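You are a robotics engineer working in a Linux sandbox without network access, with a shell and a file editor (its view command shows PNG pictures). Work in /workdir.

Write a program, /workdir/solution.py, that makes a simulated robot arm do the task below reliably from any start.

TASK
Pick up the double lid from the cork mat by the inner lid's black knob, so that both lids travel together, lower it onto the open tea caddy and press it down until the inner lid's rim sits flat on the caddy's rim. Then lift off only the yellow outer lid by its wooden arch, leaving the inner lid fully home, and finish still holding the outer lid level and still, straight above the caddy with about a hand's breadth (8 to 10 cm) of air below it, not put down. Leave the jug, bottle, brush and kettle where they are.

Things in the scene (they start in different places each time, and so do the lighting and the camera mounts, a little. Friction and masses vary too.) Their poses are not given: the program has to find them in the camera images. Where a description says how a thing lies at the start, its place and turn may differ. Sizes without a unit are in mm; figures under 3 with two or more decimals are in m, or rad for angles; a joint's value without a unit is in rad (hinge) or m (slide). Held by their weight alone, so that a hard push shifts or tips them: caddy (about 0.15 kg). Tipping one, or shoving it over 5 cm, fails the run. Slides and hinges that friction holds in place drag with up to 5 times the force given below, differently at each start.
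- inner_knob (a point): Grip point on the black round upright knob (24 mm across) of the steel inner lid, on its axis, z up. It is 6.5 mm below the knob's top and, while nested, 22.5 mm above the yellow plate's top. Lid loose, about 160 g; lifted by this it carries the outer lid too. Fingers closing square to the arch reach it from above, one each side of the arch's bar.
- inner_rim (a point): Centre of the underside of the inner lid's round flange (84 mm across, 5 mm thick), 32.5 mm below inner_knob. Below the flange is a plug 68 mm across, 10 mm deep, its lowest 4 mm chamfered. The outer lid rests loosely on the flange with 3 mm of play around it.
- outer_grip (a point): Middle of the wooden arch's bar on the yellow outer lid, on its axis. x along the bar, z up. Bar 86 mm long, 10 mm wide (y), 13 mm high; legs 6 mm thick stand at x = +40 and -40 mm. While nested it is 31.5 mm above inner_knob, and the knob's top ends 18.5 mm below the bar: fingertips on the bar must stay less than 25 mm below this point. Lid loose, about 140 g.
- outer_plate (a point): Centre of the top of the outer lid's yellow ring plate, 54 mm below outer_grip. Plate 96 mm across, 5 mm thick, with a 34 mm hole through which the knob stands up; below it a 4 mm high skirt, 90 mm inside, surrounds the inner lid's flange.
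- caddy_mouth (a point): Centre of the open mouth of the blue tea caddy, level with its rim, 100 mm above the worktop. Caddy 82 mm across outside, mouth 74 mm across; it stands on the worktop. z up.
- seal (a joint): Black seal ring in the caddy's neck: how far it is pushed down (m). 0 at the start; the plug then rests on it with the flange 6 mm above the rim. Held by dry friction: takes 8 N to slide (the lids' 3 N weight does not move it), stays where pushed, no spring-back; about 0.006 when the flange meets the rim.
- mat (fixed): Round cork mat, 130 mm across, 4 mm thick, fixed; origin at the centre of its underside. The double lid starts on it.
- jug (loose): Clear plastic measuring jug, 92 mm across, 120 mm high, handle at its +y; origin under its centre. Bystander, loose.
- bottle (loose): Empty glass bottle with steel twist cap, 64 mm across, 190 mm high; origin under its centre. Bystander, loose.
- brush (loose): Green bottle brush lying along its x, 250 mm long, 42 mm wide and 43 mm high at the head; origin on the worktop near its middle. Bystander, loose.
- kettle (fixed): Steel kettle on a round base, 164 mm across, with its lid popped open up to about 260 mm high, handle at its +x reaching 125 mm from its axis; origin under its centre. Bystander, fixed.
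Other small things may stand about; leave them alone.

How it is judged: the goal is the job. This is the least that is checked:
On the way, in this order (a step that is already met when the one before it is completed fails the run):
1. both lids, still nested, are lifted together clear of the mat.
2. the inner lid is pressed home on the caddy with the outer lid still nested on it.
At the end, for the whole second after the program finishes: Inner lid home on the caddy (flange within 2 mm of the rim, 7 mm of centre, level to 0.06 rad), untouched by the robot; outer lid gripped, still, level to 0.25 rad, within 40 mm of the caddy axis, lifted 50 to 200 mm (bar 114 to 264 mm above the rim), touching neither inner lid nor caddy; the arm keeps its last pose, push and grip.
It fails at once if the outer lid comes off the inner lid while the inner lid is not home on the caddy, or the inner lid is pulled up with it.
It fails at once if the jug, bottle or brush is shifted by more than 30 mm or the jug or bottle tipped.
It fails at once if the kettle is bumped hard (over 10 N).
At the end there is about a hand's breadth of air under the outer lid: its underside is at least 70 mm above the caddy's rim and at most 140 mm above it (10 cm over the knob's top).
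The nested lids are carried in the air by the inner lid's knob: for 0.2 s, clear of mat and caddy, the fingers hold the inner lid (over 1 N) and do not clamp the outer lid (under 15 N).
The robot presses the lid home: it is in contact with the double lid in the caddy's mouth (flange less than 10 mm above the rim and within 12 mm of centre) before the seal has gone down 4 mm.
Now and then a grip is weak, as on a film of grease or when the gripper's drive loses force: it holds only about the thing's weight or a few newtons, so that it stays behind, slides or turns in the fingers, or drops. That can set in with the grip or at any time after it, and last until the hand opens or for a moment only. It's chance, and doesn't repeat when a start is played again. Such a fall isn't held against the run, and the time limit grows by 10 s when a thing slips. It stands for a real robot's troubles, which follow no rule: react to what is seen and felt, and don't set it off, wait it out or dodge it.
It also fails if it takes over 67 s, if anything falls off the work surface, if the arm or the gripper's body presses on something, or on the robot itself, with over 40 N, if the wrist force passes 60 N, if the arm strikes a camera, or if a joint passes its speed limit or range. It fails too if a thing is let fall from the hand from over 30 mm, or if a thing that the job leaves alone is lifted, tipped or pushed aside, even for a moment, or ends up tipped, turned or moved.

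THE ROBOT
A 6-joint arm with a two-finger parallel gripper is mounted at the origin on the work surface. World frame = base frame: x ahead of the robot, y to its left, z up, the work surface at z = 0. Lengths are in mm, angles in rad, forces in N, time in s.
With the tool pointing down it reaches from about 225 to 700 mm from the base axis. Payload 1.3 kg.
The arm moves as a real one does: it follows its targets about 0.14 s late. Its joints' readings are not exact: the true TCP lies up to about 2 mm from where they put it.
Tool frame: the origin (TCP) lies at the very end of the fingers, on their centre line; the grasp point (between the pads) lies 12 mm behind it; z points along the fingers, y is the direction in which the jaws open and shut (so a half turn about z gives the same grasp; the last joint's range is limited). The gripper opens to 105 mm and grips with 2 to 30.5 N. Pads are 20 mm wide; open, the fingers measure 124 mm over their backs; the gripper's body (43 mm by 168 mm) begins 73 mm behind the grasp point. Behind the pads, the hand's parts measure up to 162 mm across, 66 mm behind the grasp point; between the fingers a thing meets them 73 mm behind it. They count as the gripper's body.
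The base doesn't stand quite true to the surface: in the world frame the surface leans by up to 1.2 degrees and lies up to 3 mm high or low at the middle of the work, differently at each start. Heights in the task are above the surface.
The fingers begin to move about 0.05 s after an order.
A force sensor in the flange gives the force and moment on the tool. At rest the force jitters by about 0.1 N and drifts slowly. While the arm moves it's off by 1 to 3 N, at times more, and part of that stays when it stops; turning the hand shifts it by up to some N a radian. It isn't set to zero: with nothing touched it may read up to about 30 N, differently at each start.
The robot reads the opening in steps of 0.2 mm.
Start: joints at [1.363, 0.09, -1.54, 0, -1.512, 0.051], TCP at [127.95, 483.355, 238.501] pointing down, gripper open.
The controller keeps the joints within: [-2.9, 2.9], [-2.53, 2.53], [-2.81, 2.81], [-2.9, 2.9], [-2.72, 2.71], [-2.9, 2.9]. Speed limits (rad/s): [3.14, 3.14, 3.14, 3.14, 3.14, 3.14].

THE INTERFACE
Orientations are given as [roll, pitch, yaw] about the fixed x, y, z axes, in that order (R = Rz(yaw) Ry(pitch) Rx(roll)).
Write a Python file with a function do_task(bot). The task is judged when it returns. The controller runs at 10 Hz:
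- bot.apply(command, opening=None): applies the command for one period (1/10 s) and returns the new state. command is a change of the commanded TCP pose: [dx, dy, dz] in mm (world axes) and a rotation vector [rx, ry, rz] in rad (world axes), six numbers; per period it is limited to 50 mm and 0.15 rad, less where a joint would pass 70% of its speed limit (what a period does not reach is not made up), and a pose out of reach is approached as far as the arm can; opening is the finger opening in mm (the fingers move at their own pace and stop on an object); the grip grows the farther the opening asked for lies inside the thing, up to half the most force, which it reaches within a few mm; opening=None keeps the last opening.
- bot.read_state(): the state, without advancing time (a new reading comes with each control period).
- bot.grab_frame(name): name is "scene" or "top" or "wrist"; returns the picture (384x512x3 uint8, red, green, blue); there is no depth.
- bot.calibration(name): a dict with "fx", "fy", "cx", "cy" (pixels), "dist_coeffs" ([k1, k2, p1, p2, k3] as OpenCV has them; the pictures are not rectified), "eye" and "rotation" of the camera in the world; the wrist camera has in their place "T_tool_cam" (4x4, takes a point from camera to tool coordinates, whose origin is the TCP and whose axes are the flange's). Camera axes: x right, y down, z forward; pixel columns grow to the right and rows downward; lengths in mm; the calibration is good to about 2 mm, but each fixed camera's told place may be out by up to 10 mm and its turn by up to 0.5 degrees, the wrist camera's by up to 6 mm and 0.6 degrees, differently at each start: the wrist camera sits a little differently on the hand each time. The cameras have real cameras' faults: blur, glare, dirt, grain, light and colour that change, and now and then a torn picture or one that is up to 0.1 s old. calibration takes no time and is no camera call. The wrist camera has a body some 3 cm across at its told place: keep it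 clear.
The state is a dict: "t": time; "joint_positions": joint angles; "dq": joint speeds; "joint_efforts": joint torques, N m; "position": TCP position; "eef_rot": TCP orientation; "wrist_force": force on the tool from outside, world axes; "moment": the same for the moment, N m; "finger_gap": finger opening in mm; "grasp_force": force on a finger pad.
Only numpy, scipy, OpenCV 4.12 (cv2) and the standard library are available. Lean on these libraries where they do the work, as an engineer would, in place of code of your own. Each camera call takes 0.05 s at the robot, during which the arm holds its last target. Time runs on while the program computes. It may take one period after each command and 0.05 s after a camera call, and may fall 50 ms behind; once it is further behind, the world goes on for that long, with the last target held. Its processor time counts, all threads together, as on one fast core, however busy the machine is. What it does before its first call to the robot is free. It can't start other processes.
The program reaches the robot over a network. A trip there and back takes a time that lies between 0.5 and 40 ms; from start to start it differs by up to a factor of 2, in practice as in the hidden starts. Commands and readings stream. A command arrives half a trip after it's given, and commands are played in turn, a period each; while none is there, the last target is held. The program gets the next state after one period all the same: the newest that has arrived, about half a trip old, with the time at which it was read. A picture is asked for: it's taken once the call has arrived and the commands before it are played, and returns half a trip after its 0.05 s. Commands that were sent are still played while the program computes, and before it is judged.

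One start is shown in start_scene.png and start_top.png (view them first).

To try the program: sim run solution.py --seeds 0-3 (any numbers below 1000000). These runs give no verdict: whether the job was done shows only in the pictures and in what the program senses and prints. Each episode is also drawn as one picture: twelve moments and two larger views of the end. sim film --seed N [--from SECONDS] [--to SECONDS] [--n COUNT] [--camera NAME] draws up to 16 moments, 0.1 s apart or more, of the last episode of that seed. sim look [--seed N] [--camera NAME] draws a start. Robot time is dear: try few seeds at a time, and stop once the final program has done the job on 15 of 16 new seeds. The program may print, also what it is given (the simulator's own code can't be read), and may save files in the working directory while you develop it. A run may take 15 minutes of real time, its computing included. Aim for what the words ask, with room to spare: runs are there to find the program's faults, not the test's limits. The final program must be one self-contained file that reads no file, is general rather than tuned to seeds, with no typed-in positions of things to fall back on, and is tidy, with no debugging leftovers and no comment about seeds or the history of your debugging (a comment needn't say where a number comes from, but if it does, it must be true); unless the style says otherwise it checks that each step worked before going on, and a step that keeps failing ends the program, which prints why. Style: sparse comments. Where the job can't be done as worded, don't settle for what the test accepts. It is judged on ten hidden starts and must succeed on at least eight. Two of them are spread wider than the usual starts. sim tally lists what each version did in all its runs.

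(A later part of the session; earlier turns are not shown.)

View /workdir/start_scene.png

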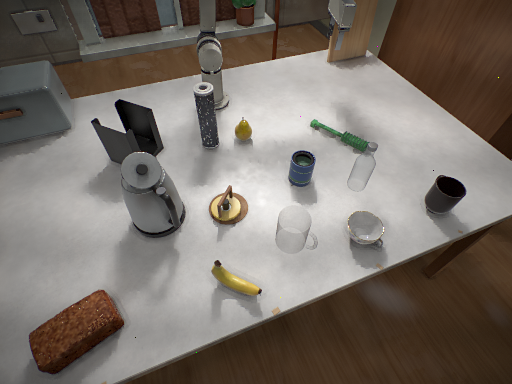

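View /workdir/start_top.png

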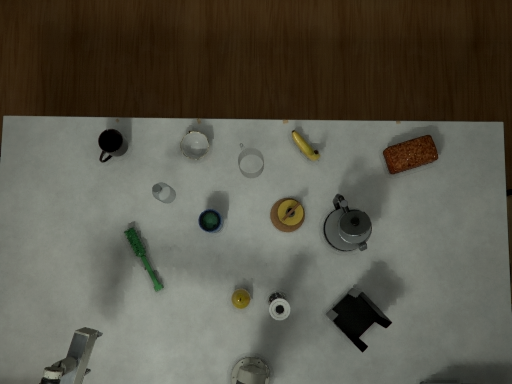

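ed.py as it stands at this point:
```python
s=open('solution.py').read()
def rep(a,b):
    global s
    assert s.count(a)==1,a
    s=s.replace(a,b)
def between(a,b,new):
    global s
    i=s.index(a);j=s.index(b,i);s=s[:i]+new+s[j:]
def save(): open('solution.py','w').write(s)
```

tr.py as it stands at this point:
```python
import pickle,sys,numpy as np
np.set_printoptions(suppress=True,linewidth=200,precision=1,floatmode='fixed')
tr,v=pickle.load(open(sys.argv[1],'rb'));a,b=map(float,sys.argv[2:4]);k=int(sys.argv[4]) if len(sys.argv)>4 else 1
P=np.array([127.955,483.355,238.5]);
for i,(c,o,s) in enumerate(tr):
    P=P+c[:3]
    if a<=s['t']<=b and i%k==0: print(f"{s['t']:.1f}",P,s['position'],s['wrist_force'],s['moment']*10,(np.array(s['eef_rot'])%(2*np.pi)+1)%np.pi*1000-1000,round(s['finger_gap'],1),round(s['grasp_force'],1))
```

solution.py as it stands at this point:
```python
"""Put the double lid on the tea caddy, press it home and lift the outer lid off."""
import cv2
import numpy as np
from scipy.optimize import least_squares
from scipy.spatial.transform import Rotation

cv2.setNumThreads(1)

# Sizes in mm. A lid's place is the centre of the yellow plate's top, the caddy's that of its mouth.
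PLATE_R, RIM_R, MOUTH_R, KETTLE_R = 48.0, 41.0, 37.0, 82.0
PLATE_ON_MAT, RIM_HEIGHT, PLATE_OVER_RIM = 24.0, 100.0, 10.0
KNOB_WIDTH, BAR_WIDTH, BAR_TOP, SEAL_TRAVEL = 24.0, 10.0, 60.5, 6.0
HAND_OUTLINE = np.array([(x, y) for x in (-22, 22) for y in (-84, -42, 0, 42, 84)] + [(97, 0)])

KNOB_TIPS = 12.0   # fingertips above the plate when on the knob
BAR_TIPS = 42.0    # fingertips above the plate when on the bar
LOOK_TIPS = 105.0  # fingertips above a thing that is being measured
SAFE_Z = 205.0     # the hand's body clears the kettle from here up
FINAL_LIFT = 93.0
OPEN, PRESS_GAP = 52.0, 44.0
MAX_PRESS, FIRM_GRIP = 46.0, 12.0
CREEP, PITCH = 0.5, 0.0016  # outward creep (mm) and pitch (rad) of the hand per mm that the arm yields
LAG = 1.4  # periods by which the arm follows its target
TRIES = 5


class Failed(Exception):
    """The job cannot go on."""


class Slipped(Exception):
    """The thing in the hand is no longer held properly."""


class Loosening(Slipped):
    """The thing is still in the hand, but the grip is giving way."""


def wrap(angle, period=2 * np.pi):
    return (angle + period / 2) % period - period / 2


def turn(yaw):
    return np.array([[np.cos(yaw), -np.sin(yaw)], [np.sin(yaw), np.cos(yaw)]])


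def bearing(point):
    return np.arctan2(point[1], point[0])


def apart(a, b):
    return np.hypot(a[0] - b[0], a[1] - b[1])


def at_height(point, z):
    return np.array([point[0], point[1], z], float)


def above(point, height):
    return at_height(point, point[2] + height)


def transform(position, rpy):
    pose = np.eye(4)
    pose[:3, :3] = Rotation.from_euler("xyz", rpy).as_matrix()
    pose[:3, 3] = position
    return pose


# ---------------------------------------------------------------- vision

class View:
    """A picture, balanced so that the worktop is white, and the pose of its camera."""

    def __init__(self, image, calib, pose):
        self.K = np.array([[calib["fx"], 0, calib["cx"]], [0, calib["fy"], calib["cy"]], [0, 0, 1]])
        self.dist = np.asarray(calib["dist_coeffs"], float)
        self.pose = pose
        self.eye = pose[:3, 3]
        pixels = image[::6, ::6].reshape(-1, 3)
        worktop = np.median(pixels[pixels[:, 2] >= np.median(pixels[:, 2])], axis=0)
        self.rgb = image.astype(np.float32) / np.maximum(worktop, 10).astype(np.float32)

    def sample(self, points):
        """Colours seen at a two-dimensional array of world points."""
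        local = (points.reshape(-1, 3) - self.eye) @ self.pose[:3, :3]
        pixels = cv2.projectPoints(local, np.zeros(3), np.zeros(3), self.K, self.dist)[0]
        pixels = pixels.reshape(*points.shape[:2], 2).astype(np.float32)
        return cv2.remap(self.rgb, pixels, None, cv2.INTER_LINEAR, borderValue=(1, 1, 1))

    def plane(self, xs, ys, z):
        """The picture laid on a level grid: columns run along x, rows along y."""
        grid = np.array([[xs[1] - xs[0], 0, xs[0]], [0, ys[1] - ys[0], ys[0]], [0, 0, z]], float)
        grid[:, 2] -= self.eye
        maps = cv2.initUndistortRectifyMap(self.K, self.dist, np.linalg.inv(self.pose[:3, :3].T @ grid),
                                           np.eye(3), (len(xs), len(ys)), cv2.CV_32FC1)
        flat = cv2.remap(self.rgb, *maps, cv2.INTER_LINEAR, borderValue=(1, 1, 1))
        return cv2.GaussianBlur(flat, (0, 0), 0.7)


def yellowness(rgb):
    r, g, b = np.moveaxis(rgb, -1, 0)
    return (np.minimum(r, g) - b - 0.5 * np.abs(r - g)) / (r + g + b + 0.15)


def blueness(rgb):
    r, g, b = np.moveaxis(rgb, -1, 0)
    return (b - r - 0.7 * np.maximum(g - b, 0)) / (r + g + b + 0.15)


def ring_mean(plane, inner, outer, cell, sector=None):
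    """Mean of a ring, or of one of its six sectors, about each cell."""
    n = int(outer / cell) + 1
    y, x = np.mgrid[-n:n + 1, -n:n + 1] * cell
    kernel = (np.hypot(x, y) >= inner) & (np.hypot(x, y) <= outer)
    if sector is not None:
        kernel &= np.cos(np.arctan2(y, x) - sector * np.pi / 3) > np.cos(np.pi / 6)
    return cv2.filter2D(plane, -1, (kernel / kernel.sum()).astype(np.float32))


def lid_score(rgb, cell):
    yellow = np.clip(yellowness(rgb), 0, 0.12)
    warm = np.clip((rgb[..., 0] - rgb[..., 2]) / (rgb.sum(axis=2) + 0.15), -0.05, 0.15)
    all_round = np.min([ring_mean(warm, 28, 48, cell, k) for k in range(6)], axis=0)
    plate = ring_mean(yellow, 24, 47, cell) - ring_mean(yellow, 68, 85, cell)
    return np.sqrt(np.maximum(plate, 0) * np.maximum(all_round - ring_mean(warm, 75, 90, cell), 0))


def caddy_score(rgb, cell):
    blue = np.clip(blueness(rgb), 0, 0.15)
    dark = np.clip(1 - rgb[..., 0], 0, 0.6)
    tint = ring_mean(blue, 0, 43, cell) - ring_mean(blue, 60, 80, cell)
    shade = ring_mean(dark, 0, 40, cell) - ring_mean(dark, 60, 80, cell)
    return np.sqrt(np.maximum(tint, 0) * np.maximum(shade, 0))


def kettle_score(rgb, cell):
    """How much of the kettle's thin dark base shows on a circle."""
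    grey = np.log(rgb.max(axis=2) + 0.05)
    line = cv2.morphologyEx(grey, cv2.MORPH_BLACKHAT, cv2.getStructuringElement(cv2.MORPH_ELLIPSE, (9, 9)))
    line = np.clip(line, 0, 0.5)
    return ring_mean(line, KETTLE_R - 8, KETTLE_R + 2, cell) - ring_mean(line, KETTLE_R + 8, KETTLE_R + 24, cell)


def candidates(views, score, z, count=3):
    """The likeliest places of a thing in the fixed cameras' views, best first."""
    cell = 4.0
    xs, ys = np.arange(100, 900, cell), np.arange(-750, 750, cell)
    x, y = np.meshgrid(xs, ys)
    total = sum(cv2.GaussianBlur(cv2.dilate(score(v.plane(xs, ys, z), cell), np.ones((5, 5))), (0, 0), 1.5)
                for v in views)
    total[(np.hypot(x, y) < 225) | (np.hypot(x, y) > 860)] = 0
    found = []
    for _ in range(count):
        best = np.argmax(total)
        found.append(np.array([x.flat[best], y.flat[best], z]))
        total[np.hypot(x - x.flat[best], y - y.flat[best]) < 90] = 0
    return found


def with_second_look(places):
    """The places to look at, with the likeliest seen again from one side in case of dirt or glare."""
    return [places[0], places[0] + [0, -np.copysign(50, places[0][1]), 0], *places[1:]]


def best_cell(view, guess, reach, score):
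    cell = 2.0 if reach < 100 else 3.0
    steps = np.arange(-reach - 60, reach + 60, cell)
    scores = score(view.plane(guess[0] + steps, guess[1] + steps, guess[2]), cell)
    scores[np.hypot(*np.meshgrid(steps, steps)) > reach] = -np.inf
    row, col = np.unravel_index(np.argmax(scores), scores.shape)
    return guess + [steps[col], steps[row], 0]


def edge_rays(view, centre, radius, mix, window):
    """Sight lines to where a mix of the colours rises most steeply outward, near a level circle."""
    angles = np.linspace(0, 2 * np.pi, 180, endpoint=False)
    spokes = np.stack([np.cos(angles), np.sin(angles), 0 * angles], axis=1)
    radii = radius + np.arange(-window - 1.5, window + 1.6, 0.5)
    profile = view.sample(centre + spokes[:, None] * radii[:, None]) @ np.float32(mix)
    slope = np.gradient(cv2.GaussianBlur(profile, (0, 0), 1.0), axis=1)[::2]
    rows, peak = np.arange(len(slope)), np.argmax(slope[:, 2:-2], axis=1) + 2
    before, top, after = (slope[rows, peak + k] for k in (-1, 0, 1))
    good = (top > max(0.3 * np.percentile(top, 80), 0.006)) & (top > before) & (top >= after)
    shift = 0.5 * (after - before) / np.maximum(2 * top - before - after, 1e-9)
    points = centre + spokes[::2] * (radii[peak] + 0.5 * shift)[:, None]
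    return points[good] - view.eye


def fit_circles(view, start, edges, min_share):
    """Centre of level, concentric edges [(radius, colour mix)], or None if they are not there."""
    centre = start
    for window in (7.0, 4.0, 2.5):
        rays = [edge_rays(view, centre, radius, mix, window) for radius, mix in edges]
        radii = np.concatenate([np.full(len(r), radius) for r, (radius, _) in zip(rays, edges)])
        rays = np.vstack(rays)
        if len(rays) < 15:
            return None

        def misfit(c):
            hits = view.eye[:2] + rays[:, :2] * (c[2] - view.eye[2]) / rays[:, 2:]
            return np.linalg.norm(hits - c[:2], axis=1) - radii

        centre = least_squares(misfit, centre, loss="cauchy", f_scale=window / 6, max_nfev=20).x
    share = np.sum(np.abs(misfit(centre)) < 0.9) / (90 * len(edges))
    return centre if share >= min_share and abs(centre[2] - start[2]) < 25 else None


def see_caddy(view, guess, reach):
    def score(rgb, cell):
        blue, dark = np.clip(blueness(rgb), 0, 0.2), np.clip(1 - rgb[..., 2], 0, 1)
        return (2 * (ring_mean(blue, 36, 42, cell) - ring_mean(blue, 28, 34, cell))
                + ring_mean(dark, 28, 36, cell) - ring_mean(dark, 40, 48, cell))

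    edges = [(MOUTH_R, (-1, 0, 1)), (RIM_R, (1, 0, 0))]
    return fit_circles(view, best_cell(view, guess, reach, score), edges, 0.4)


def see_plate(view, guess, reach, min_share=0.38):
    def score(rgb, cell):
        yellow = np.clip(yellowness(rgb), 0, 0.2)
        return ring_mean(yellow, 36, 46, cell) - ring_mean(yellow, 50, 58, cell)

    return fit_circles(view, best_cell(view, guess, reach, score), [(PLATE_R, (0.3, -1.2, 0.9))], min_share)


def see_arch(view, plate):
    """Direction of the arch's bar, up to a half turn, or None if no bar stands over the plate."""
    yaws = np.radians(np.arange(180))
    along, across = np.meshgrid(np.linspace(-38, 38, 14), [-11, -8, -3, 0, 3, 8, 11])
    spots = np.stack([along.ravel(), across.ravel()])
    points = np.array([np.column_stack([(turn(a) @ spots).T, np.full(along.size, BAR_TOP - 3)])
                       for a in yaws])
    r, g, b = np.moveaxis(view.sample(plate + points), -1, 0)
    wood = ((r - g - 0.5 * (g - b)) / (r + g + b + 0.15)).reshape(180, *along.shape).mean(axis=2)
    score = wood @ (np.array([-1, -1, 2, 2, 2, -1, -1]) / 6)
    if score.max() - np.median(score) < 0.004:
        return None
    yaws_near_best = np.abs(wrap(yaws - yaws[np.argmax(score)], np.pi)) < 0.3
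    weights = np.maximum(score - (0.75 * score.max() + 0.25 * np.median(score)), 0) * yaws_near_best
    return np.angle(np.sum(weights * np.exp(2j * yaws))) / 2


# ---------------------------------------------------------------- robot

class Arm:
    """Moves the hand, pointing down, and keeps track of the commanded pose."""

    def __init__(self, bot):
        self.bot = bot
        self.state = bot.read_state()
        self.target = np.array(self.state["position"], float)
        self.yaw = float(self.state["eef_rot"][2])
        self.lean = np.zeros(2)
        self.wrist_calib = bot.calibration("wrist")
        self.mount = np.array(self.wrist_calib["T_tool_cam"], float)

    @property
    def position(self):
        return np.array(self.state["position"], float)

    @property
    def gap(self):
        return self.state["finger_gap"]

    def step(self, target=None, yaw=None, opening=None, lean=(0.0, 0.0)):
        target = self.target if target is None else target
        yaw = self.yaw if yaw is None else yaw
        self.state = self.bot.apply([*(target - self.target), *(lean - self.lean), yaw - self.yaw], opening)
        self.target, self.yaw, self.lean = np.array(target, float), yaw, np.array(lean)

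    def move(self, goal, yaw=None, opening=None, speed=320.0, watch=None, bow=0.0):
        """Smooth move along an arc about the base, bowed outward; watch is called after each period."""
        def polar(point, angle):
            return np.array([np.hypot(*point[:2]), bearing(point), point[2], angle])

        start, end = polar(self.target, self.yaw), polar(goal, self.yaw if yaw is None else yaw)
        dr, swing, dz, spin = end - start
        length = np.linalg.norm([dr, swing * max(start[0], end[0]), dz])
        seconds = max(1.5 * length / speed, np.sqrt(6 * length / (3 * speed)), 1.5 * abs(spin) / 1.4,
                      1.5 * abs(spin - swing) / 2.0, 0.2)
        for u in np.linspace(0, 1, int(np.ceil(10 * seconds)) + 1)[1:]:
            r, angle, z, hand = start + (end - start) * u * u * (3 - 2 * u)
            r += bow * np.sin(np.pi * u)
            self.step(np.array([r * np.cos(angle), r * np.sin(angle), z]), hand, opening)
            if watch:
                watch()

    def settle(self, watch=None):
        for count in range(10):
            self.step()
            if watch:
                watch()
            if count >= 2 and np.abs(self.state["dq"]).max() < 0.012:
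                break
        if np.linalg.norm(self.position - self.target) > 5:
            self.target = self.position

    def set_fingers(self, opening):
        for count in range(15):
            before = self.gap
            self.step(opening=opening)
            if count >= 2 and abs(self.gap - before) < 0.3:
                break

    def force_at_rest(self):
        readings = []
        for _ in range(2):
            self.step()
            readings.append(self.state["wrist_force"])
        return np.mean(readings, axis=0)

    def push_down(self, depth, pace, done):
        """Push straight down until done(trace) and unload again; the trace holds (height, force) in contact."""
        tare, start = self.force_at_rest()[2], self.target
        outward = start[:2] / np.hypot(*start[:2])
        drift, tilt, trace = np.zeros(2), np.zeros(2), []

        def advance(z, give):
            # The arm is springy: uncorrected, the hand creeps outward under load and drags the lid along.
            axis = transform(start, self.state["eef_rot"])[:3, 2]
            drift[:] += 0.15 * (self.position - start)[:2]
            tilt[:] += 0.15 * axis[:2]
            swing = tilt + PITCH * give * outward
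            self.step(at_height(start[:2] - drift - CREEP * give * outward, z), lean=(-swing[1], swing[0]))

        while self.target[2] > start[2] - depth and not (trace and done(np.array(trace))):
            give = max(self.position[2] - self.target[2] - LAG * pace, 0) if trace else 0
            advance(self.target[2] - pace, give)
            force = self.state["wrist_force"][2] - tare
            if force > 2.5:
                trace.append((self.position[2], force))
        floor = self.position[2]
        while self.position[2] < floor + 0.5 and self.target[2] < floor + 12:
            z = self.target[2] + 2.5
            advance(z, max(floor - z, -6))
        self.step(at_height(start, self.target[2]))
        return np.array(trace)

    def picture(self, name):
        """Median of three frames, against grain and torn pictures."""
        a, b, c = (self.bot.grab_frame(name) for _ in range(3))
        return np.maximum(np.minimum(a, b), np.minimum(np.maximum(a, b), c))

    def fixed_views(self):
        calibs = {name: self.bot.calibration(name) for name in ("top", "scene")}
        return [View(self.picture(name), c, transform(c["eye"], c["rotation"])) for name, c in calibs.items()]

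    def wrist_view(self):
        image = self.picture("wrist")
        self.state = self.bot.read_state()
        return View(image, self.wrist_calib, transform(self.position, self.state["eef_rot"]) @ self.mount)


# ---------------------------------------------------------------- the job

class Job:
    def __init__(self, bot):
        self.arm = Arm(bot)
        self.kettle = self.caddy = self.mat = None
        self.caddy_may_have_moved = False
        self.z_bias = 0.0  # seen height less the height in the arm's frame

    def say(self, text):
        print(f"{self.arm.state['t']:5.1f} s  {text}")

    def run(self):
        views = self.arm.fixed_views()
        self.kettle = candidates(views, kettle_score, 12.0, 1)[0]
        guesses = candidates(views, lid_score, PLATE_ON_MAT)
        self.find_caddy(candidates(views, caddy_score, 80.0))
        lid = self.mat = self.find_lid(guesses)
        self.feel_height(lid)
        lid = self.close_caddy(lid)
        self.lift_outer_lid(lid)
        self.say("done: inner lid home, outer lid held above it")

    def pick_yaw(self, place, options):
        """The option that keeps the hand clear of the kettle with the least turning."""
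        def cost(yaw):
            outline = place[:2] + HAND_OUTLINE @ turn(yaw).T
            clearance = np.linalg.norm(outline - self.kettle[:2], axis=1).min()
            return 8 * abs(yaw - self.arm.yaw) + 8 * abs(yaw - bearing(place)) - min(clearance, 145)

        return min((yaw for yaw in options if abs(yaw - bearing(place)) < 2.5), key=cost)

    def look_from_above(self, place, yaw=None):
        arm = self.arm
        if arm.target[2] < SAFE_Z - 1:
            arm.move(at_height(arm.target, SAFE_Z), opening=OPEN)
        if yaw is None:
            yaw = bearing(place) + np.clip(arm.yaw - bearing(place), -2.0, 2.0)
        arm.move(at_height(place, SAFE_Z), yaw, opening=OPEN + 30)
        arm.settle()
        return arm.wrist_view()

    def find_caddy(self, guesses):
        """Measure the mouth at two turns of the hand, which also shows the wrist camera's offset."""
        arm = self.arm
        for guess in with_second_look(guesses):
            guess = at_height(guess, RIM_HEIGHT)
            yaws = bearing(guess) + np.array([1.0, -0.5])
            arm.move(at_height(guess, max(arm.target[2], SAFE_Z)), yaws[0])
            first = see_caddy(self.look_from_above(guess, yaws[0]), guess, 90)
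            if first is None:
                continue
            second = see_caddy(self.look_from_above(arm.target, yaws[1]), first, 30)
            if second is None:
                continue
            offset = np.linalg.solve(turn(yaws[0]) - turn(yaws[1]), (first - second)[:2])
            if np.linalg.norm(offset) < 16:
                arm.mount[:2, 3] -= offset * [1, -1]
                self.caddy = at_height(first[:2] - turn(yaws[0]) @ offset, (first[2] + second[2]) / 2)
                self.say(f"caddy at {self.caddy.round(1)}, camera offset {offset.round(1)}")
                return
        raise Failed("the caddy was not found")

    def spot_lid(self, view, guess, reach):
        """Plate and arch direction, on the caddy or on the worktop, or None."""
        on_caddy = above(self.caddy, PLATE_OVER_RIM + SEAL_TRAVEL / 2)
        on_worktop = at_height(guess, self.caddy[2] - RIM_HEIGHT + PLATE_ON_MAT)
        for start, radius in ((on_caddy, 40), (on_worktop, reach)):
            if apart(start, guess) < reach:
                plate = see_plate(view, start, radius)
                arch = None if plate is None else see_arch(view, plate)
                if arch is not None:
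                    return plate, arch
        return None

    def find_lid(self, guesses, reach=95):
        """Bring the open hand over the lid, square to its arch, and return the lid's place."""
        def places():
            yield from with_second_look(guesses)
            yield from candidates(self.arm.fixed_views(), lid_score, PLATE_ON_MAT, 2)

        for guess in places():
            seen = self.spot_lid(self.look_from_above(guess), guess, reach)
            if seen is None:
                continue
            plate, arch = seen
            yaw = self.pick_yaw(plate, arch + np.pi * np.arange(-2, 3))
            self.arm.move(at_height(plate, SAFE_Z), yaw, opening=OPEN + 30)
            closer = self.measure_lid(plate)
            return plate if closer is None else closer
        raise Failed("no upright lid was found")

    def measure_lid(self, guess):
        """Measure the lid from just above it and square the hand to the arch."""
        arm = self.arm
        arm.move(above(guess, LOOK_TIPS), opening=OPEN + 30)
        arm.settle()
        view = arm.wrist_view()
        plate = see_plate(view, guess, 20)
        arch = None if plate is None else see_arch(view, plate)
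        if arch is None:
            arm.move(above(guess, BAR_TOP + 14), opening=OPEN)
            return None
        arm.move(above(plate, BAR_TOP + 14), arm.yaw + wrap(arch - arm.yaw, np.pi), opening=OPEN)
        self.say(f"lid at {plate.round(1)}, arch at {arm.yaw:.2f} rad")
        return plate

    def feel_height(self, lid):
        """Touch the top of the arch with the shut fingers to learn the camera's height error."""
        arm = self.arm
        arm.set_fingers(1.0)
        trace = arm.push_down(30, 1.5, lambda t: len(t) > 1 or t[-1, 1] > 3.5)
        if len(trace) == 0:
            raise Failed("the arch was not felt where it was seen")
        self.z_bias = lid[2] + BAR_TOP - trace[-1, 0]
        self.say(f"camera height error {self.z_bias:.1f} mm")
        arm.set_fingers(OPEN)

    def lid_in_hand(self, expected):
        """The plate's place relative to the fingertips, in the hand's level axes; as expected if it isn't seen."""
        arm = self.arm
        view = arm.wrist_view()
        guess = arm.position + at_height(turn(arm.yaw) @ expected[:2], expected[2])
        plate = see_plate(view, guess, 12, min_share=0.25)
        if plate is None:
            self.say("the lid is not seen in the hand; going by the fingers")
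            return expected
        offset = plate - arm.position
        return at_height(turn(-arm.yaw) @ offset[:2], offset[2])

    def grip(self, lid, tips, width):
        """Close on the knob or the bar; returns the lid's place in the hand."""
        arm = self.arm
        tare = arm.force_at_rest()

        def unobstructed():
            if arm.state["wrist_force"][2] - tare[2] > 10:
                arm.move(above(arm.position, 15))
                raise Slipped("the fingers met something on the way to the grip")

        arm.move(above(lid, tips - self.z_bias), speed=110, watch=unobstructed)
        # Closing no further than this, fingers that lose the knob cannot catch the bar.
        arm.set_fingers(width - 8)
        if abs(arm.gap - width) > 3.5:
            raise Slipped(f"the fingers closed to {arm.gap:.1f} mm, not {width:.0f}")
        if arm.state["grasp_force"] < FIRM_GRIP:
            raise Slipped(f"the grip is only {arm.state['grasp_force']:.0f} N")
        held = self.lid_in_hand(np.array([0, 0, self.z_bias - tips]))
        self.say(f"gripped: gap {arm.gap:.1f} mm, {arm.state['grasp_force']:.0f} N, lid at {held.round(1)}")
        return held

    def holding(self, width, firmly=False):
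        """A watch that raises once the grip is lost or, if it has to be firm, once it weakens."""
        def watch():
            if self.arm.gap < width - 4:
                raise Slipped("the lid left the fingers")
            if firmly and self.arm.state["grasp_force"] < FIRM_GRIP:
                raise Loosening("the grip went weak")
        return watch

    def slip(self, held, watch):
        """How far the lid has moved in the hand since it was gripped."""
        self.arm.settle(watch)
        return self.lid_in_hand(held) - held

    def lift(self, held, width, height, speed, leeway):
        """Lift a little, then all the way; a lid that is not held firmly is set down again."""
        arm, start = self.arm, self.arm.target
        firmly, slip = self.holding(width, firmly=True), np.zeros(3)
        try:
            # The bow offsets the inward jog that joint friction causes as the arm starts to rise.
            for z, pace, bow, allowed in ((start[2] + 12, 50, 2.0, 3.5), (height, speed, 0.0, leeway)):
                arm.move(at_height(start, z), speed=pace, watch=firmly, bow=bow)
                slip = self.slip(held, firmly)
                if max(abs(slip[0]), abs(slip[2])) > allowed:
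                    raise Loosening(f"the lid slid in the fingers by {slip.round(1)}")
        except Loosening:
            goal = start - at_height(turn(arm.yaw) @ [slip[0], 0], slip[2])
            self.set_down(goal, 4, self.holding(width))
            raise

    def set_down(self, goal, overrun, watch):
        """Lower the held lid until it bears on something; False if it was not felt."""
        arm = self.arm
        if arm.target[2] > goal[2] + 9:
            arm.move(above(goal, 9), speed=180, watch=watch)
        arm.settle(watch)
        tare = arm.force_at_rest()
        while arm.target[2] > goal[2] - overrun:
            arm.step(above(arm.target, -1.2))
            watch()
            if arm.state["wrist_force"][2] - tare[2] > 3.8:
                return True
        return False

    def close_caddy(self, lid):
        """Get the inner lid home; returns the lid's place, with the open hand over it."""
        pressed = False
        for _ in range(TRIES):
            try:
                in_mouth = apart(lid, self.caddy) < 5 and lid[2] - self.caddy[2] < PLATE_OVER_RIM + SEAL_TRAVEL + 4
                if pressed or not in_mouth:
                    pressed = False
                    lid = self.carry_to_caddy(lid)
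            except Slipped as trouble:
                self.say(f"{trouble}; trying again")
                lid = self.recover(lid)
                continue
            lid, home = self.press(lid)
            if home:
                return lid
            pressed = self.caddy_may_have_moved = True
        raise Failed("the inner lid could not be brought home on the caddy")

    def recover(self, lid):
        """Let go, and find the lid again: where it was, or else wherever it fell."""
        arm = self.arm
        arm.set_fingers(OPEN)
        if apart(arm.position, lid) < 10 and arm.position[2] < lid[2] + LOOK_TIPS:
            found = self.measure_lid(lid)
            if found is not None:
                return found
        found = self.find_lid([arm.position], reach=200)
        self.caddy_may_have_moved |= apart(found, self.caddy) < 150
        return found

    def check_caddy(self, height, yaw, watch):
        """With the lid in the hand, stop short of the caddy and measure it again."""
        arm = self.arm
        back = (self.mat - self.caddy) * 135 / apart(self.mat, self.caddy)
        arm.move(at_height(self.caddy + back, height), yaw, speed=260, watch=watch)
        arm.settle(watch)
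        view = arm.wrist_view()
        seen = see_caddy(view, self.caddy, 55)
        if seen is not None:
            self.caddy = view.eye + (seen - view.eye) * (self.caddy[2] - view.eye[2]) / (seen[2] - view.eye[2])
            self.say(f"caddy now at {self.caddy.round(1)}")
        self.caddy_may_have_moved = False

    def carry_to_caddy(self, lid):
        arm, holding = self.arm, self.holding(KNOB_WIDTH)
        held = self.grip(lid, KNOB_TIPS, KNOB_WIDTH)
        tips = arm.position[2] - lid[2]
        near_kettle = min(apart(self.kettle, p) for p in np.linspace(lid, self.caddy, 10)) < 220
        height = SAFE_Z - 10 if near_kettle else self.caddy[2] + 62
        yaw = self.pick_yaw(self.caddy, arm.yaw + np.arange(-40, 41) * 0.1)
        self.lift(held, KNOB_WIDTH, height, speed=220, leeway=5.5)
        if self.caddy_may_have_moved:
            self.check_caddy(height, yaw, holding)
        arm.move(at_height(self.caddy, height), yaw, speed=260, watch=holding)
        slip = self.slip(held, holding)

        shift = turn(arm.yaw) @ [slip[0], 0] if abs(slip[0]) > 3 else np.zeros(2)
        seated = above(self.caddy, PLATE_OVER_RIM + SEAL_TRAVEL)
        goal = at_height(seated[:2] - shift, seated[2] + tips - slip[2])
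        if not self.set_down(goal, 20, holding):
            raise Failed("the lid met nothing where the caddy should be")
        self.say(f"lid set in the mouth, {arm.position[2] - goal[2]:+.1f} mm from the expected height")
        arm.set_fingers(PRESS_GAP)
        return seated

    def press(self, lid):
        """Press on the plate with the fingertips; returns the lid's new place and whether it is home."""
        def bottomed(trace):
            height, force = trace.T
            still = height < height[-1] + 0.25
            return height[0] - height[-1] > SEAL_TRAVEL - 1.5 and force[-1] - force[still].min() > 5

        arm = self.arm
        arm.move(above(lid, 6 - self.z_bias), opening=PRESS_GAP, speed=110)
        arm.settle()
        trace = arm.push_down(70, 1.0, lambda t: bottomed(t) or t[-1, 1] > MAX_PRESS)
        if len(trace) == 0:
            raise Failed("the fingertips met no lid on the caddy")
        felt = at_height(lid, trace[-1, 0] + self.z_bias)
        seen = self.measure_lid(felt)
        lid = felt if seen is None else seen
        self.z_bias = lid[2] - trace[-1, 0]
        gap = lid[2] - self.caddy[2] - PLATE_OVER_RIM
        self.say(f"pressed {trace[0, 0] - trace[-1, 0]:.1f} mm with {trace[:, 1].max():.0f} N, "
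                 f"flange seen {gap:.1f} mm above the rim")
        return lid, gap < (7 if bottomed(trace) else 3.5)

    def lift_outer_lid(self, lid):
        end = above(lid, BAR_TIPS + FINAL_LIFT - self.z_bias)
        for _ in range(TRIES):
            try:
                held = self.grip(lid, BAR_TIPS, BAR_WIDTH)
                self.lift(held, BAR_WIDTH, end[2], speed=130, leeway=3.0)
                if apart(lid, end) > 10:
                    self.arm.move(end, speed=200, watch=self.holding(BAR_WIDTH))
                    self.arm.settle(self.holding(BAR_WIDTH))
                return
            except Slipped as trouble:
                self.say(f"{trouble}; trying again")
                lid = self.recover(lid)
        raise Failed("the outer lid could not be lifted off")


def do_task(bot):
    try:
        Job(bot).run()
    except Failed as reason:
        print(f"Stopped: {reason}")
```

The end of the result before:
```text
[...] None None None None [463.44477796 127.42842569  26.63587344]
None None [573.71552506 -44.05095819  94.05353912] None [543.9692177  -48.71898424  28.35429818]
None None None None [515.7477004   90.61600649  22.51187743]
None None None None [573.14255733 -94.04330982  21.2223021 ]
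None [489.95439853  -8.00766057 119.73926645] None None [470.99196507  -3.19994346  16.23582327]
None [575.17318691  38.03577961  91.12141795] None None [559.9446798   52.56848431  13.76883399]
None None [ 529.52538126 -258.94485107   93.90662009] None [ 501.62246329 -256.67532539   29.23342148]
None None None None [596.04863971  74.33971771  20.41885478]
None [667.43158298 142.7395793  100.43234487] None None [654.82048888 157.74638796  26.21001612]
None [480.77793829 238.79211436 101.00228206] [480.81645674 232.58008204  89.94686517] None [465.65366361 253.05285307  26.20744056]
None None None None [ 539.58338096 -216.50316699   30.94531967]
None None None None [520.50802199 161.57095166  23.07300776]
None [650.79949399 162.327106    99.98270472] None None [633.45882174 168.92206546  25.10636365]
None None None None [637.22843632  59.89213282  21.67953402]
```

```bash
cd /workdir; python3 - <<'E'
from ed import rep,between,save
import ed
rep('''def see_caddy(''','''def ring_colour(view, centre, radius):
    angles = np.linspace(0, 2 * np.pi, 60, endpoint=False)
    ring = centre + radius * np.stack([np.cos(angles), np.sin(angles), 0 * angles], axis=1)
    return np.median(view.sample(ring[None])[0], axis=0)


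def see_caddy(''')
rep('''    return fit_circles(view, best_cell(view, guess, reach, score), edges, 0.4)
''','''    mouth = fit_circles(view, best_cell(view, guess, reach, score), edges, 0.4)
    if mouth is None or blueness(ring_colour(view, mouth, (MOUTH_R + RIM_R) / 2)) < 0.005:
        return None
    return mouth
''')
rep('''    return fit_circles(view, best_cell(view, guess, reach, score), [(PLATE_R, (0.3, -1.2, 0.9))], min_share)
''','''    plate = fit_circles(view, best_cell(view, guess, reach, score), [(PLATE_R, (0.3, -1.2, 0.9))], min_share)
    if plate is None:
        return None
    r, g, b = ring_colour(view, plate, PLATE_R - 5)
    return plate if g - b > max(1.2 * (r - g), 0.05) else None
''')
rep("8 * abs(yaw - self.arm.yaw) + 8 * abs(yaw - bearing(place))","4 * abs(yaw - self.arm.yaw) + 10 * abs(yaw - bearing(place))")
rep("with the least turning.","and is nearest to facing outward.")
ed.s=ed.s.replace("self.mat","self.lid_start")
save()
E
python3 t4.py | cut -c1-90 | grep -vc "^None None None None \["; python3 t3.py 2>&1 | grep -v Warn | grep -v 'fail 0'
python3 - <<'E'
import glob,pickle
from solution import *
for f in sorted(glob.glob('d/r*.pkl')):
    tr,vs=pickle.load(open(f,'rb'))
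    n,im,c,pose=vs[2];p=tr[n-1][2]['position'];v=View(im,c,pose);m=see_caddy(v,at_height(p,100),60);bl=blueness(ring_colour(v,m,39))
    n,im,c,pose=vs[5];p=tr[n-1][2]['position'];v=View(im,c,pose);m=see_plate(v,at_height(p,24),60);r,g,b=ring_colour(v,m,43);r2,g2,b2=ring_colour(v,m,52)
    print(f'{bl:.3f} plate {g-b:.2f} {(g-b)/(r-g):.2f} cork {(g2-b2)/(r2-g2):.2f}')
E
(cat solution.py wrap.py fault.py; echo "NK=9;ZB=999") > f2.py; sim run f2.py --seeds 17,20
```

```text
1
('lidhigh', 'over') fail 1 / 21 med [0.59 2.71 0.01] max [ 1.57 17.16  0.36]
('lidhigh', 'over2') fail 2 / 21 med [0.8  3.73 0.01] max [ 1.64 17.43  0.36]
('lidhigh', 'noise') fail 1 / 21 med [0.49 1.13 0.04] max [1.57 3.07 0.16]
('lidhigh', 'smudge') fail 2 / 21 med [0.14 0.5  0.01] max [0.83 2.45 0.03]
('lidlow', 'over2') fail 1 / 21 med [0.74 2.38 0.01] max [1.75 4.59 0.03]
('lidlow', 'smudge') fail 2 / 21 med [0.22 0.61 0.01] max [0.8  1.94 0.04]
('held', 'over2') fail 1 / 21 med [1.01 0.71 0.  ] max [3.59 9.79 0.  ]
('held', 'dark') fail 1 / 21 med [0.31 0.3  0.  ] max [0.6  0.92 0.  ]
('held', 'noise') fail 2 / 21 med [0.36 0.37 0.  ] max [1.14 1.08 0.  ]
('held', 'smudge') fail 1 / 21 med [0.27 0.17 0.  ] max [1.48 1.52 0.  ]
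0.200 plate 0.41 4.13 cork 0.84
0.226 plate 0.34 2.48 cork 1.03
0.241 plate 0.33 1.49 cork 0.64
0.221 plate 0.42 3.49 cork 0.77
0.155 plate 0.23 1.41 cork 0.68
0.267 plate 0.48 3.45 cork 0.81
0.181 plate 0.34 2.46 cork 0.71
0.196 plate 0.32 2.04 cork 0.76
0.175 plate 0.36 2.28 cork 1.03
0.192 plate 0.31 1.71 cork 0.76
0.236 plate 0.42 3.53 cork 1.04
0.210 plate 0.33 2.04 cork 0.76
0.179 plate 0.35 2.00 cork 0.66
0.212 plate 0.32 1.65 cork 0.83
0.166 plate 0.33 2.01 cork 0.76
0.235 plate 0.42 2.35 cork 0.79
0.210 plate 0.34 1.91 cork 0.98
0.233 plate 0.41 1.70 cork 0.67
0.261 plate 0.46 2.27 cork 0.71
0.246 plate 0.37 2.26 cork 0.85
0.215 plate 0.37 1.98 cork 1.02
seed 17: ran (27.87 s, 0.62 s of it while the program computed)
  peaks (forces smoothed over 0.04 s; joint_speed as a share of its limit): {'wrist_N': 7.55, 'joint_speed': 0.42}
  printed:
      6.1 s  caddy at [487.6 204.1 104.4], camera offset [ 2.5 -0.8]
     10.5 s  lid at [ 468.9 -129.1   24.5], arch at 0.23 rad
     13.2 s  camera height error 1.1 mm
     15.6 s  gripped: gap 23.4 mm, 15 N, lid at [ -0.7   0.6 -11.4]
     19.7 s  the lid left the fingers; trying again
    Stopped: no upright lid was found
    d/r2180834.pkl
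seed 20: ran (30.06 s, 0.53 s of it while the program computed)
  peaks (forces smoothed over 0.04 s; joint_speed as a share of its limit): {'wrist_N': 7.74, 'joint_speed': 0.42}
  printed:
      7.9 s  caddy at [ 470.3 -173.8   99.6], camera offset [-1.7 -1.3]
     13.2 s  lid at [433.2 153.7  21.9], arch at 0.41 rad
     15.9 s  camera height error 1.3 mm
     18.3 s  gripped: gap 23.4 mm, 15 N, lid at [ -0.7  -0.9 -11.9]
     22.4 s  the lid left the fingers; trying again
    Stopped: no upright lid was found
    d/r2180856.pkl
seed 17 drawn, picture: /workdir/pics/film_25_17.png
seed 20 drawn, picture: /workdir/pics/film_25_20.png
2 run
```

View /workdir/pics/film_25_17.png

```bash
cd /workdir; sim film --seed 20 --from 21.6 --to 23.4 --n 16 --camera scene; python3 - <<'E'
import pickle,cv2,numpy as np
rows=[]
for f in ('d/r2180834.pkl','d/r2180856.pkl'):
    tr,vs=pickle.load(open(f,'rb'));rows.append(np.hstack([v[1] for v in vs[9:12]]))
cv2.imwrite('m.png',np.vstack(rows)[...,::-1])
E
```

View /workdir/m.png

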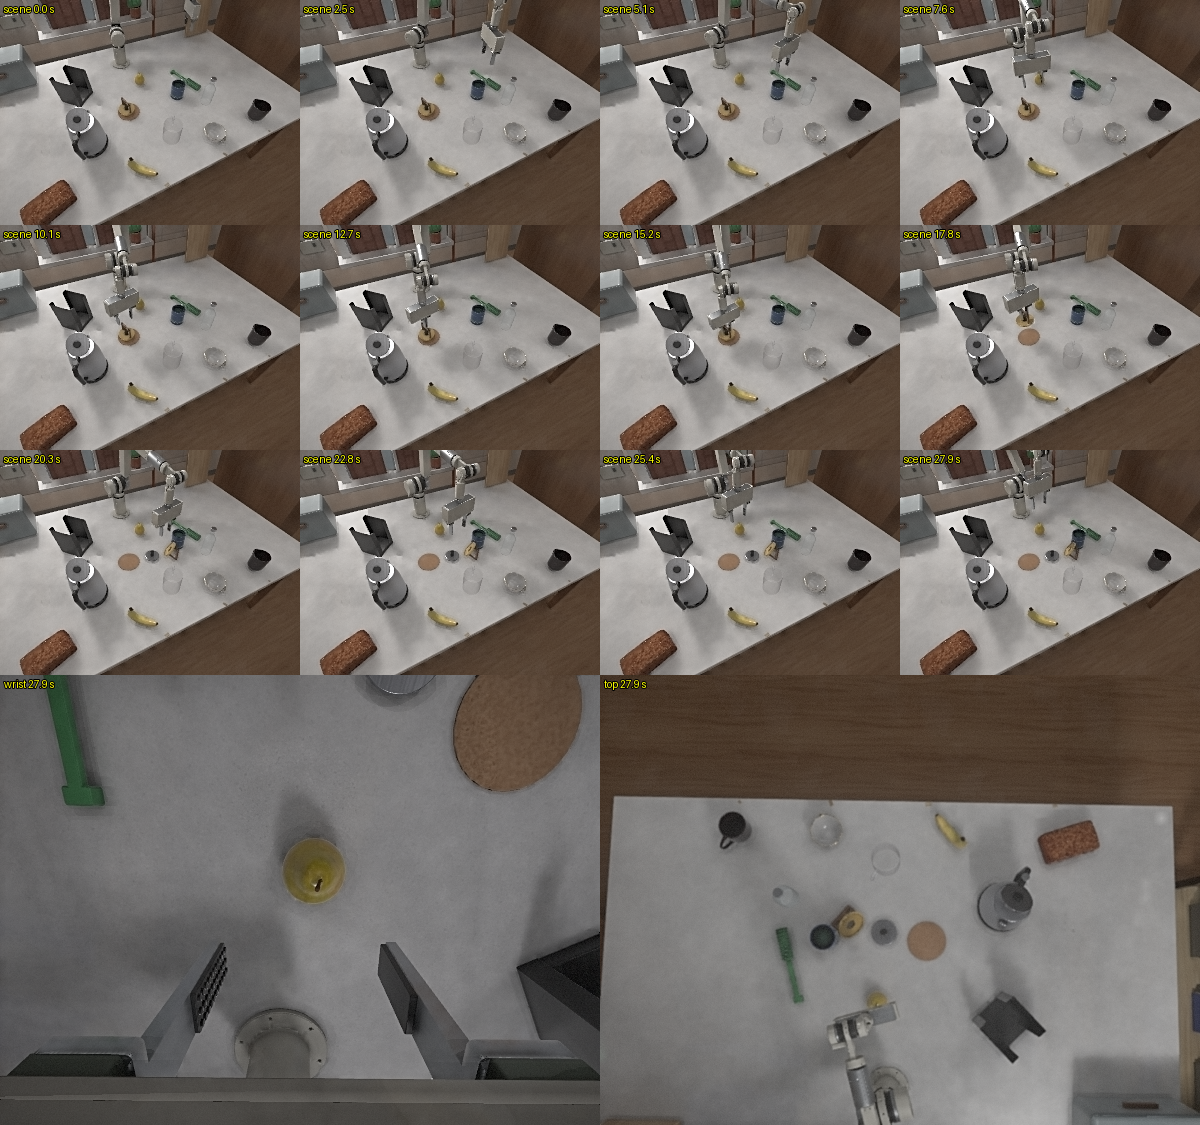

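```text
picture: /workdir/pics/part_0_20.png
```

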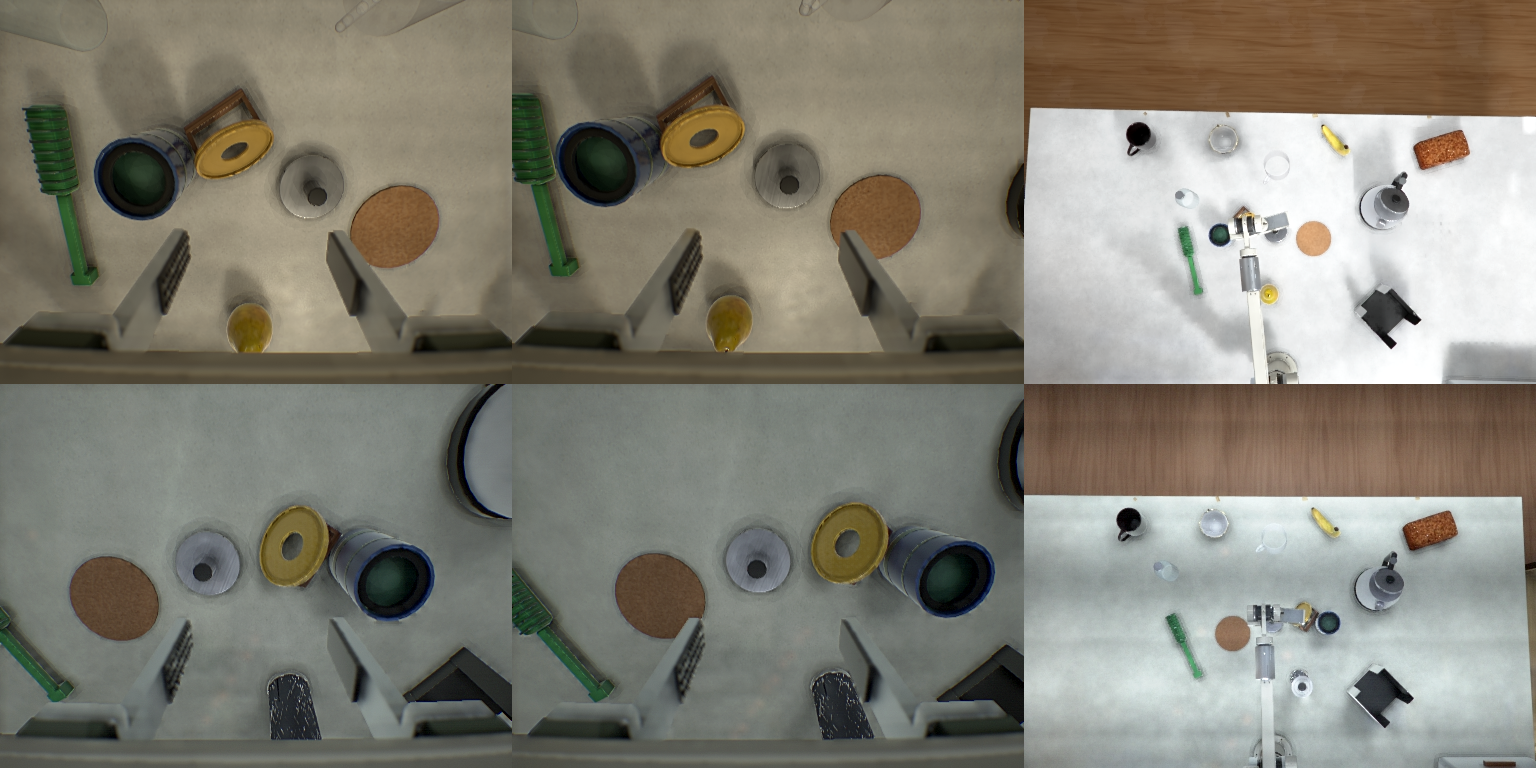

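```bash
cd /workdir; python3 tr.py d/r2180856.pkl 21.2 22.8;  sim film --seed 20 --from 22.0 --to 22.8 --n 9 --camera wrist
```

View /workdir/pics/part_0_20.png

```text
21.3 [437.0 147.0 162.9] [433.8 153.7 163.0] [23.4 -4.4 -0.1] [-0.8 -2.4  5.0] [  0.2  -0.3 412.4] 23.4 15.2
21.4 [441.2 138.3 162.9] [436.1 149.4 163.9] [23.4 -4.7  0.8] [-1.0 -2.5  5.0] [  0.2  -2.2 401.9] 23.4 15.2
21.5 [446.4 126.5 162.9] [440.1 141.6 165.4] [23.8 -3.4  0.7] [-1.0 -2.5  5.0] [  0.1  -5.3 383.1] 23.4 15.2
21.6 [452.3 112.1 162.9] [445.1 130.7 165.4] [24.3 -4.7  0.3] [-1.1 -2.6  5.2] [  0.1  -5.5 357.1] 23.4 15.2
21.7 [458.5  95.1 162.9] [450.6 116.9 164.6] [23.4 -4.9 -0.3] [-1.2 -2.5  5.1] [  0.1  -3.7 325.3] 23.4 15.2
21.8 [464.6  76.0 162.9] [456.7 100.9 164.3] [24.1 -5.1  1.0] [-1.2 -2.5  5.2] [  0.1  -3.2 288.6] 23.4 15.2
21.9 [470.2  55.1 162.9] [462.8  82.7 164.3] [23.9 -4.9  1.2] [-1.2 -2.6  5.3] [  0.1  -3.1 247.7] 23.4 15.2
22.0 [475.2  32.7 162.9] [468.6  62.5 164.3] [24.3 -5.9  1.4] [-1.4 -2.6  5.4] [  0.1  -3.1 203.2] 23.4 15.2
22.1 [479.1   9.4 162.9] [474.0  40.8 164.9] [25.1 -5.5  4.5] [-1.4 -2.6  5.4] [  0.1  -4.1 156.1] 26.5 0.0
22.2 [481.9 -14.4 162.9] [479.2  18.0 166.3] [24.9 -5.1  4.8] [-1.4 -2.5  5.4] [  0.0  -7.2 107.4] 29.6 0.0
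22.3 [483.6 -38.3 162.9] [482.5  -5.6 166.4] [26.1 -6.2  4.0] [-1.4 -2.4  5.6] [ 0.0 -7.5 57.8] 26.3 0.0
22.4 [484.0 -61.7 162.9] [484.5 -29.5 166.4] [25.5 -6.4  4.4] [-1.5 -2.4  5.5] [ 0.0 -7.4  8.4] 17.4 0.0
22.5 [484.0 -61.7 162.9] [485.3 -51.0 166.3] [25.7 -7.4  4.3] [-2.2 -2.3  5.5] [ -0.1  -7.3 -35.8] 20.1 0.0
22.6 [484.0 -61.7 162.9] [485.1 -59.8 165.7] [25.7 -7.0  4.4] [-1.9 -2.4  5.6] [  0.0  -6.0 -53.9] 39.2 0.0
22.7 [484.0 -61.7 162.9] [484.8 -61.4 164.8] [25.3 -6.5  3.7] [-1.5 -2.3  5.6] [  0.1  -4.0 -57.0] 50.4 0.0
22.8 [484.0 -61.7 162.9] [484.7 -61.4 164.3] [25.7 -6.6  3.9] [-1.5 -2.4  5.6] [  0.1  -3.0 -57.1] 51.9 0.0
picture: /workdir/pics/part_1_20.png
```

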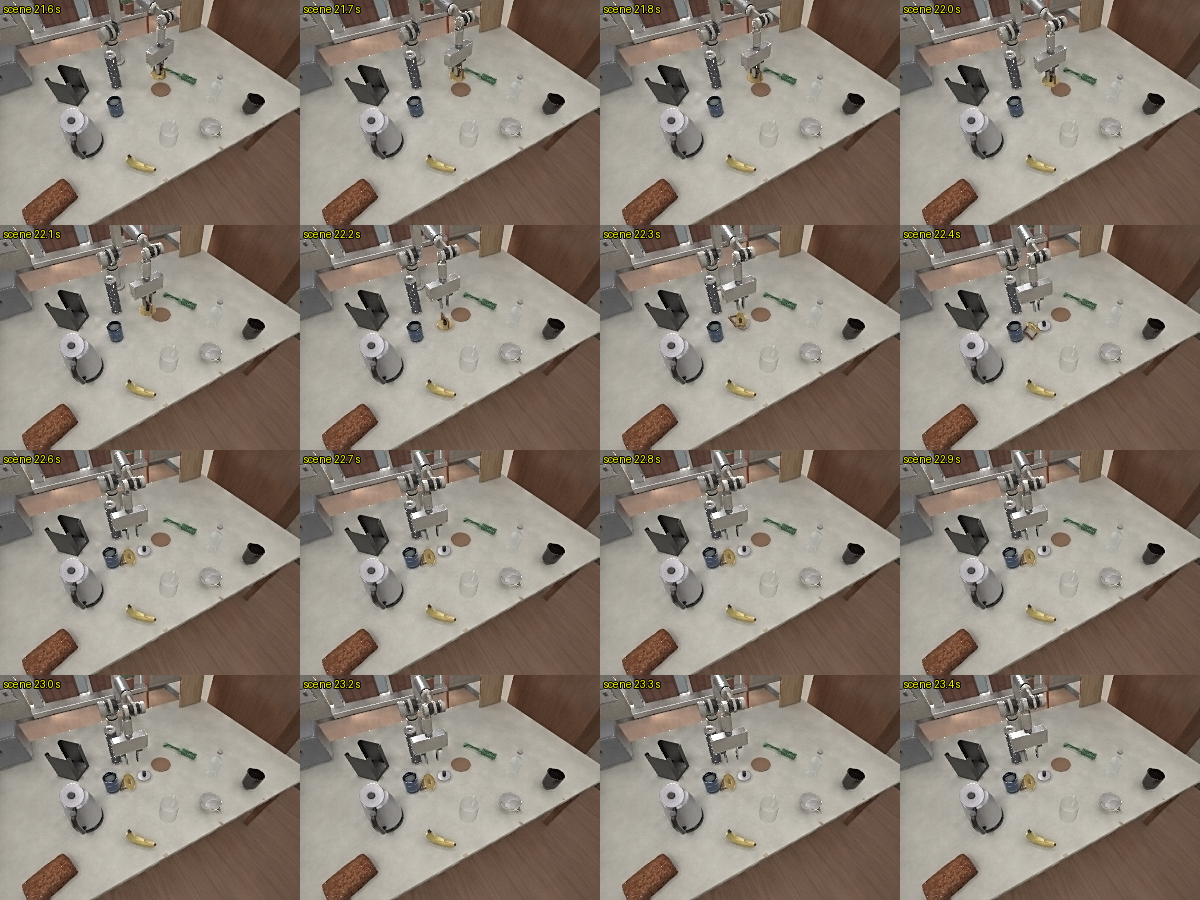

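```bash
cd /workdir; python3 - <<'E'
from ed import rep,between,save
import ed
between('''    plate = fit_circles(view, best_cell(view, guess, reach, score), [(PLATE_R''','def see_arch','''    return fit_circles(view, best_cell(view, guess, reach, score), [(PLATE_R, (0.3, -1.2, 0.9))], min_share)


''')
rep("< 0.005:","< 0.02:")
between("        for start, radius in ((on_caddy","        return None\n\n    def find_lid",'''        for start, radius in ((on_caddy, 40), (on_worktop, reach)):
            plate = see_plate(view, start, radius) if apart(start, guess) < reach else None
            # Taken for a plate on the caddy, the round mat comes out well below the rim.
            if plate is not None and plate[2] > start[2] - (12 if start is on_caddy else 25):
                arch = see_arch(view, plate)
                if arch is not None:
                    return plate, arch
''')
ed.s=ed.s.replace("speed=260","speed=CARRY_SPEED")
rep("FINAL_LIFT = 93.0\n","SURVEY_Z = 300.0\nFINAL_LIFT = 93.0\nCARRY_SPEED = 150.0\n")
between("            arm.move(at_height(guess, max(arm.target[2]","            offset =",'''            if arm.target[2] < SAFE_Z + 1:
                arm.move(at_height(arm.target, SURVEY_Z))
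            arm.move(at_height(guess, SURVEY_Z), yaws[0], opening=OPEN + 30, speed=380)
            arm.settle()
            rough = see_caddy(arm.wrist_view(), guess, 90)
            if rough is None:
                continue
            first, second = (see_caddy(self.look_from_above(rough, yaw), rough, 30) for yaw in yaws)
            if first is None or second is None:
                continue
''')
rep("lid_score, PLATE_ON_MAT, 2)","lid_score, PLATE_ON_MAT, 1)")
rep('raise Failed("no upright lid was found")','raise Failed("no upright yellow lid was found; if it fell, it may have tumbled over")')
save()
from solution import *
import pickle
cal=pickle.load(open('d/cal.pkl','rb'));c=cal['scene'][0];T=transform(c['eye'],c['rotation'])
d=T[:3,:3]@[(197-c['cx'])/c['fx'],(87-c['cy'])/c['fy'],1];print('mill top',T[:3,3]+d*(272-T[0,3])/d[0])
E
(cat solution.py wrap.py fault.py; echo "NK=15;ZB=999") > f2.py; sim run f2.py --seeds 17,20
```

```text
mill top [272.         -97.81493438 266.74628369]
seed 17: ran (26.9 s, 0.66 s of it while the program computed)
  peaks (forces smoothed over 0.04 s; joint_speed as a share of its limit): {'wrist_N': 7.33, 'joint_speed': 0.42}
  printed:
      6.6 s  caddy at [487.4 204.1 104.5], camera offset [ 2.7 -0.7]
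     10.9 s  lid at [ 468.7 -129.2   24.5], arch at 0.23 rad
     13.7 s  camera height error 1.1 mm
     16.1 s  gripped: gap 23.4 mm, 15 N, lid at [ -0.9   0.5 -11.6]
     20.9 s  the lid left the fingers; trying again
    Stopped: no upright yellow lid was found; if it fell, it may have tumbled over
    d/r2182254.pkl
seed 20: ran (29.21 s, 0.38 s of it while the program computed)
  peaks (forces smoothed over 0.04 s; joint_speed as a share of its limit): {'wrist_N': 6.87, 'joint_speed': 0.42}
  printed:
      8.0 s  caddy at [ 470.1 -174.    99.5], camera offset [-1.6 -1.3]
     13.1 s  lid at [433.4 153.8  22.1], arch at 0.41 rad
     15.8 s  camera height error 1.5 mm
     18.3 s  gripped: gap 23.4 mm, 15 N, lid at [ -0.8  -0.9 -11.7]
     23.0 s  the lid left the fingers; trying again
    Stopped: no upright yellow lid was found; if it fell, it may have tumbled over
    d/r2182294.pkl
seed 17 drawn, picture: /workdir/pics/film_27_17.png
seed 20 drawn, picture: /workdir/pics/film_27_20.png
2 run
```

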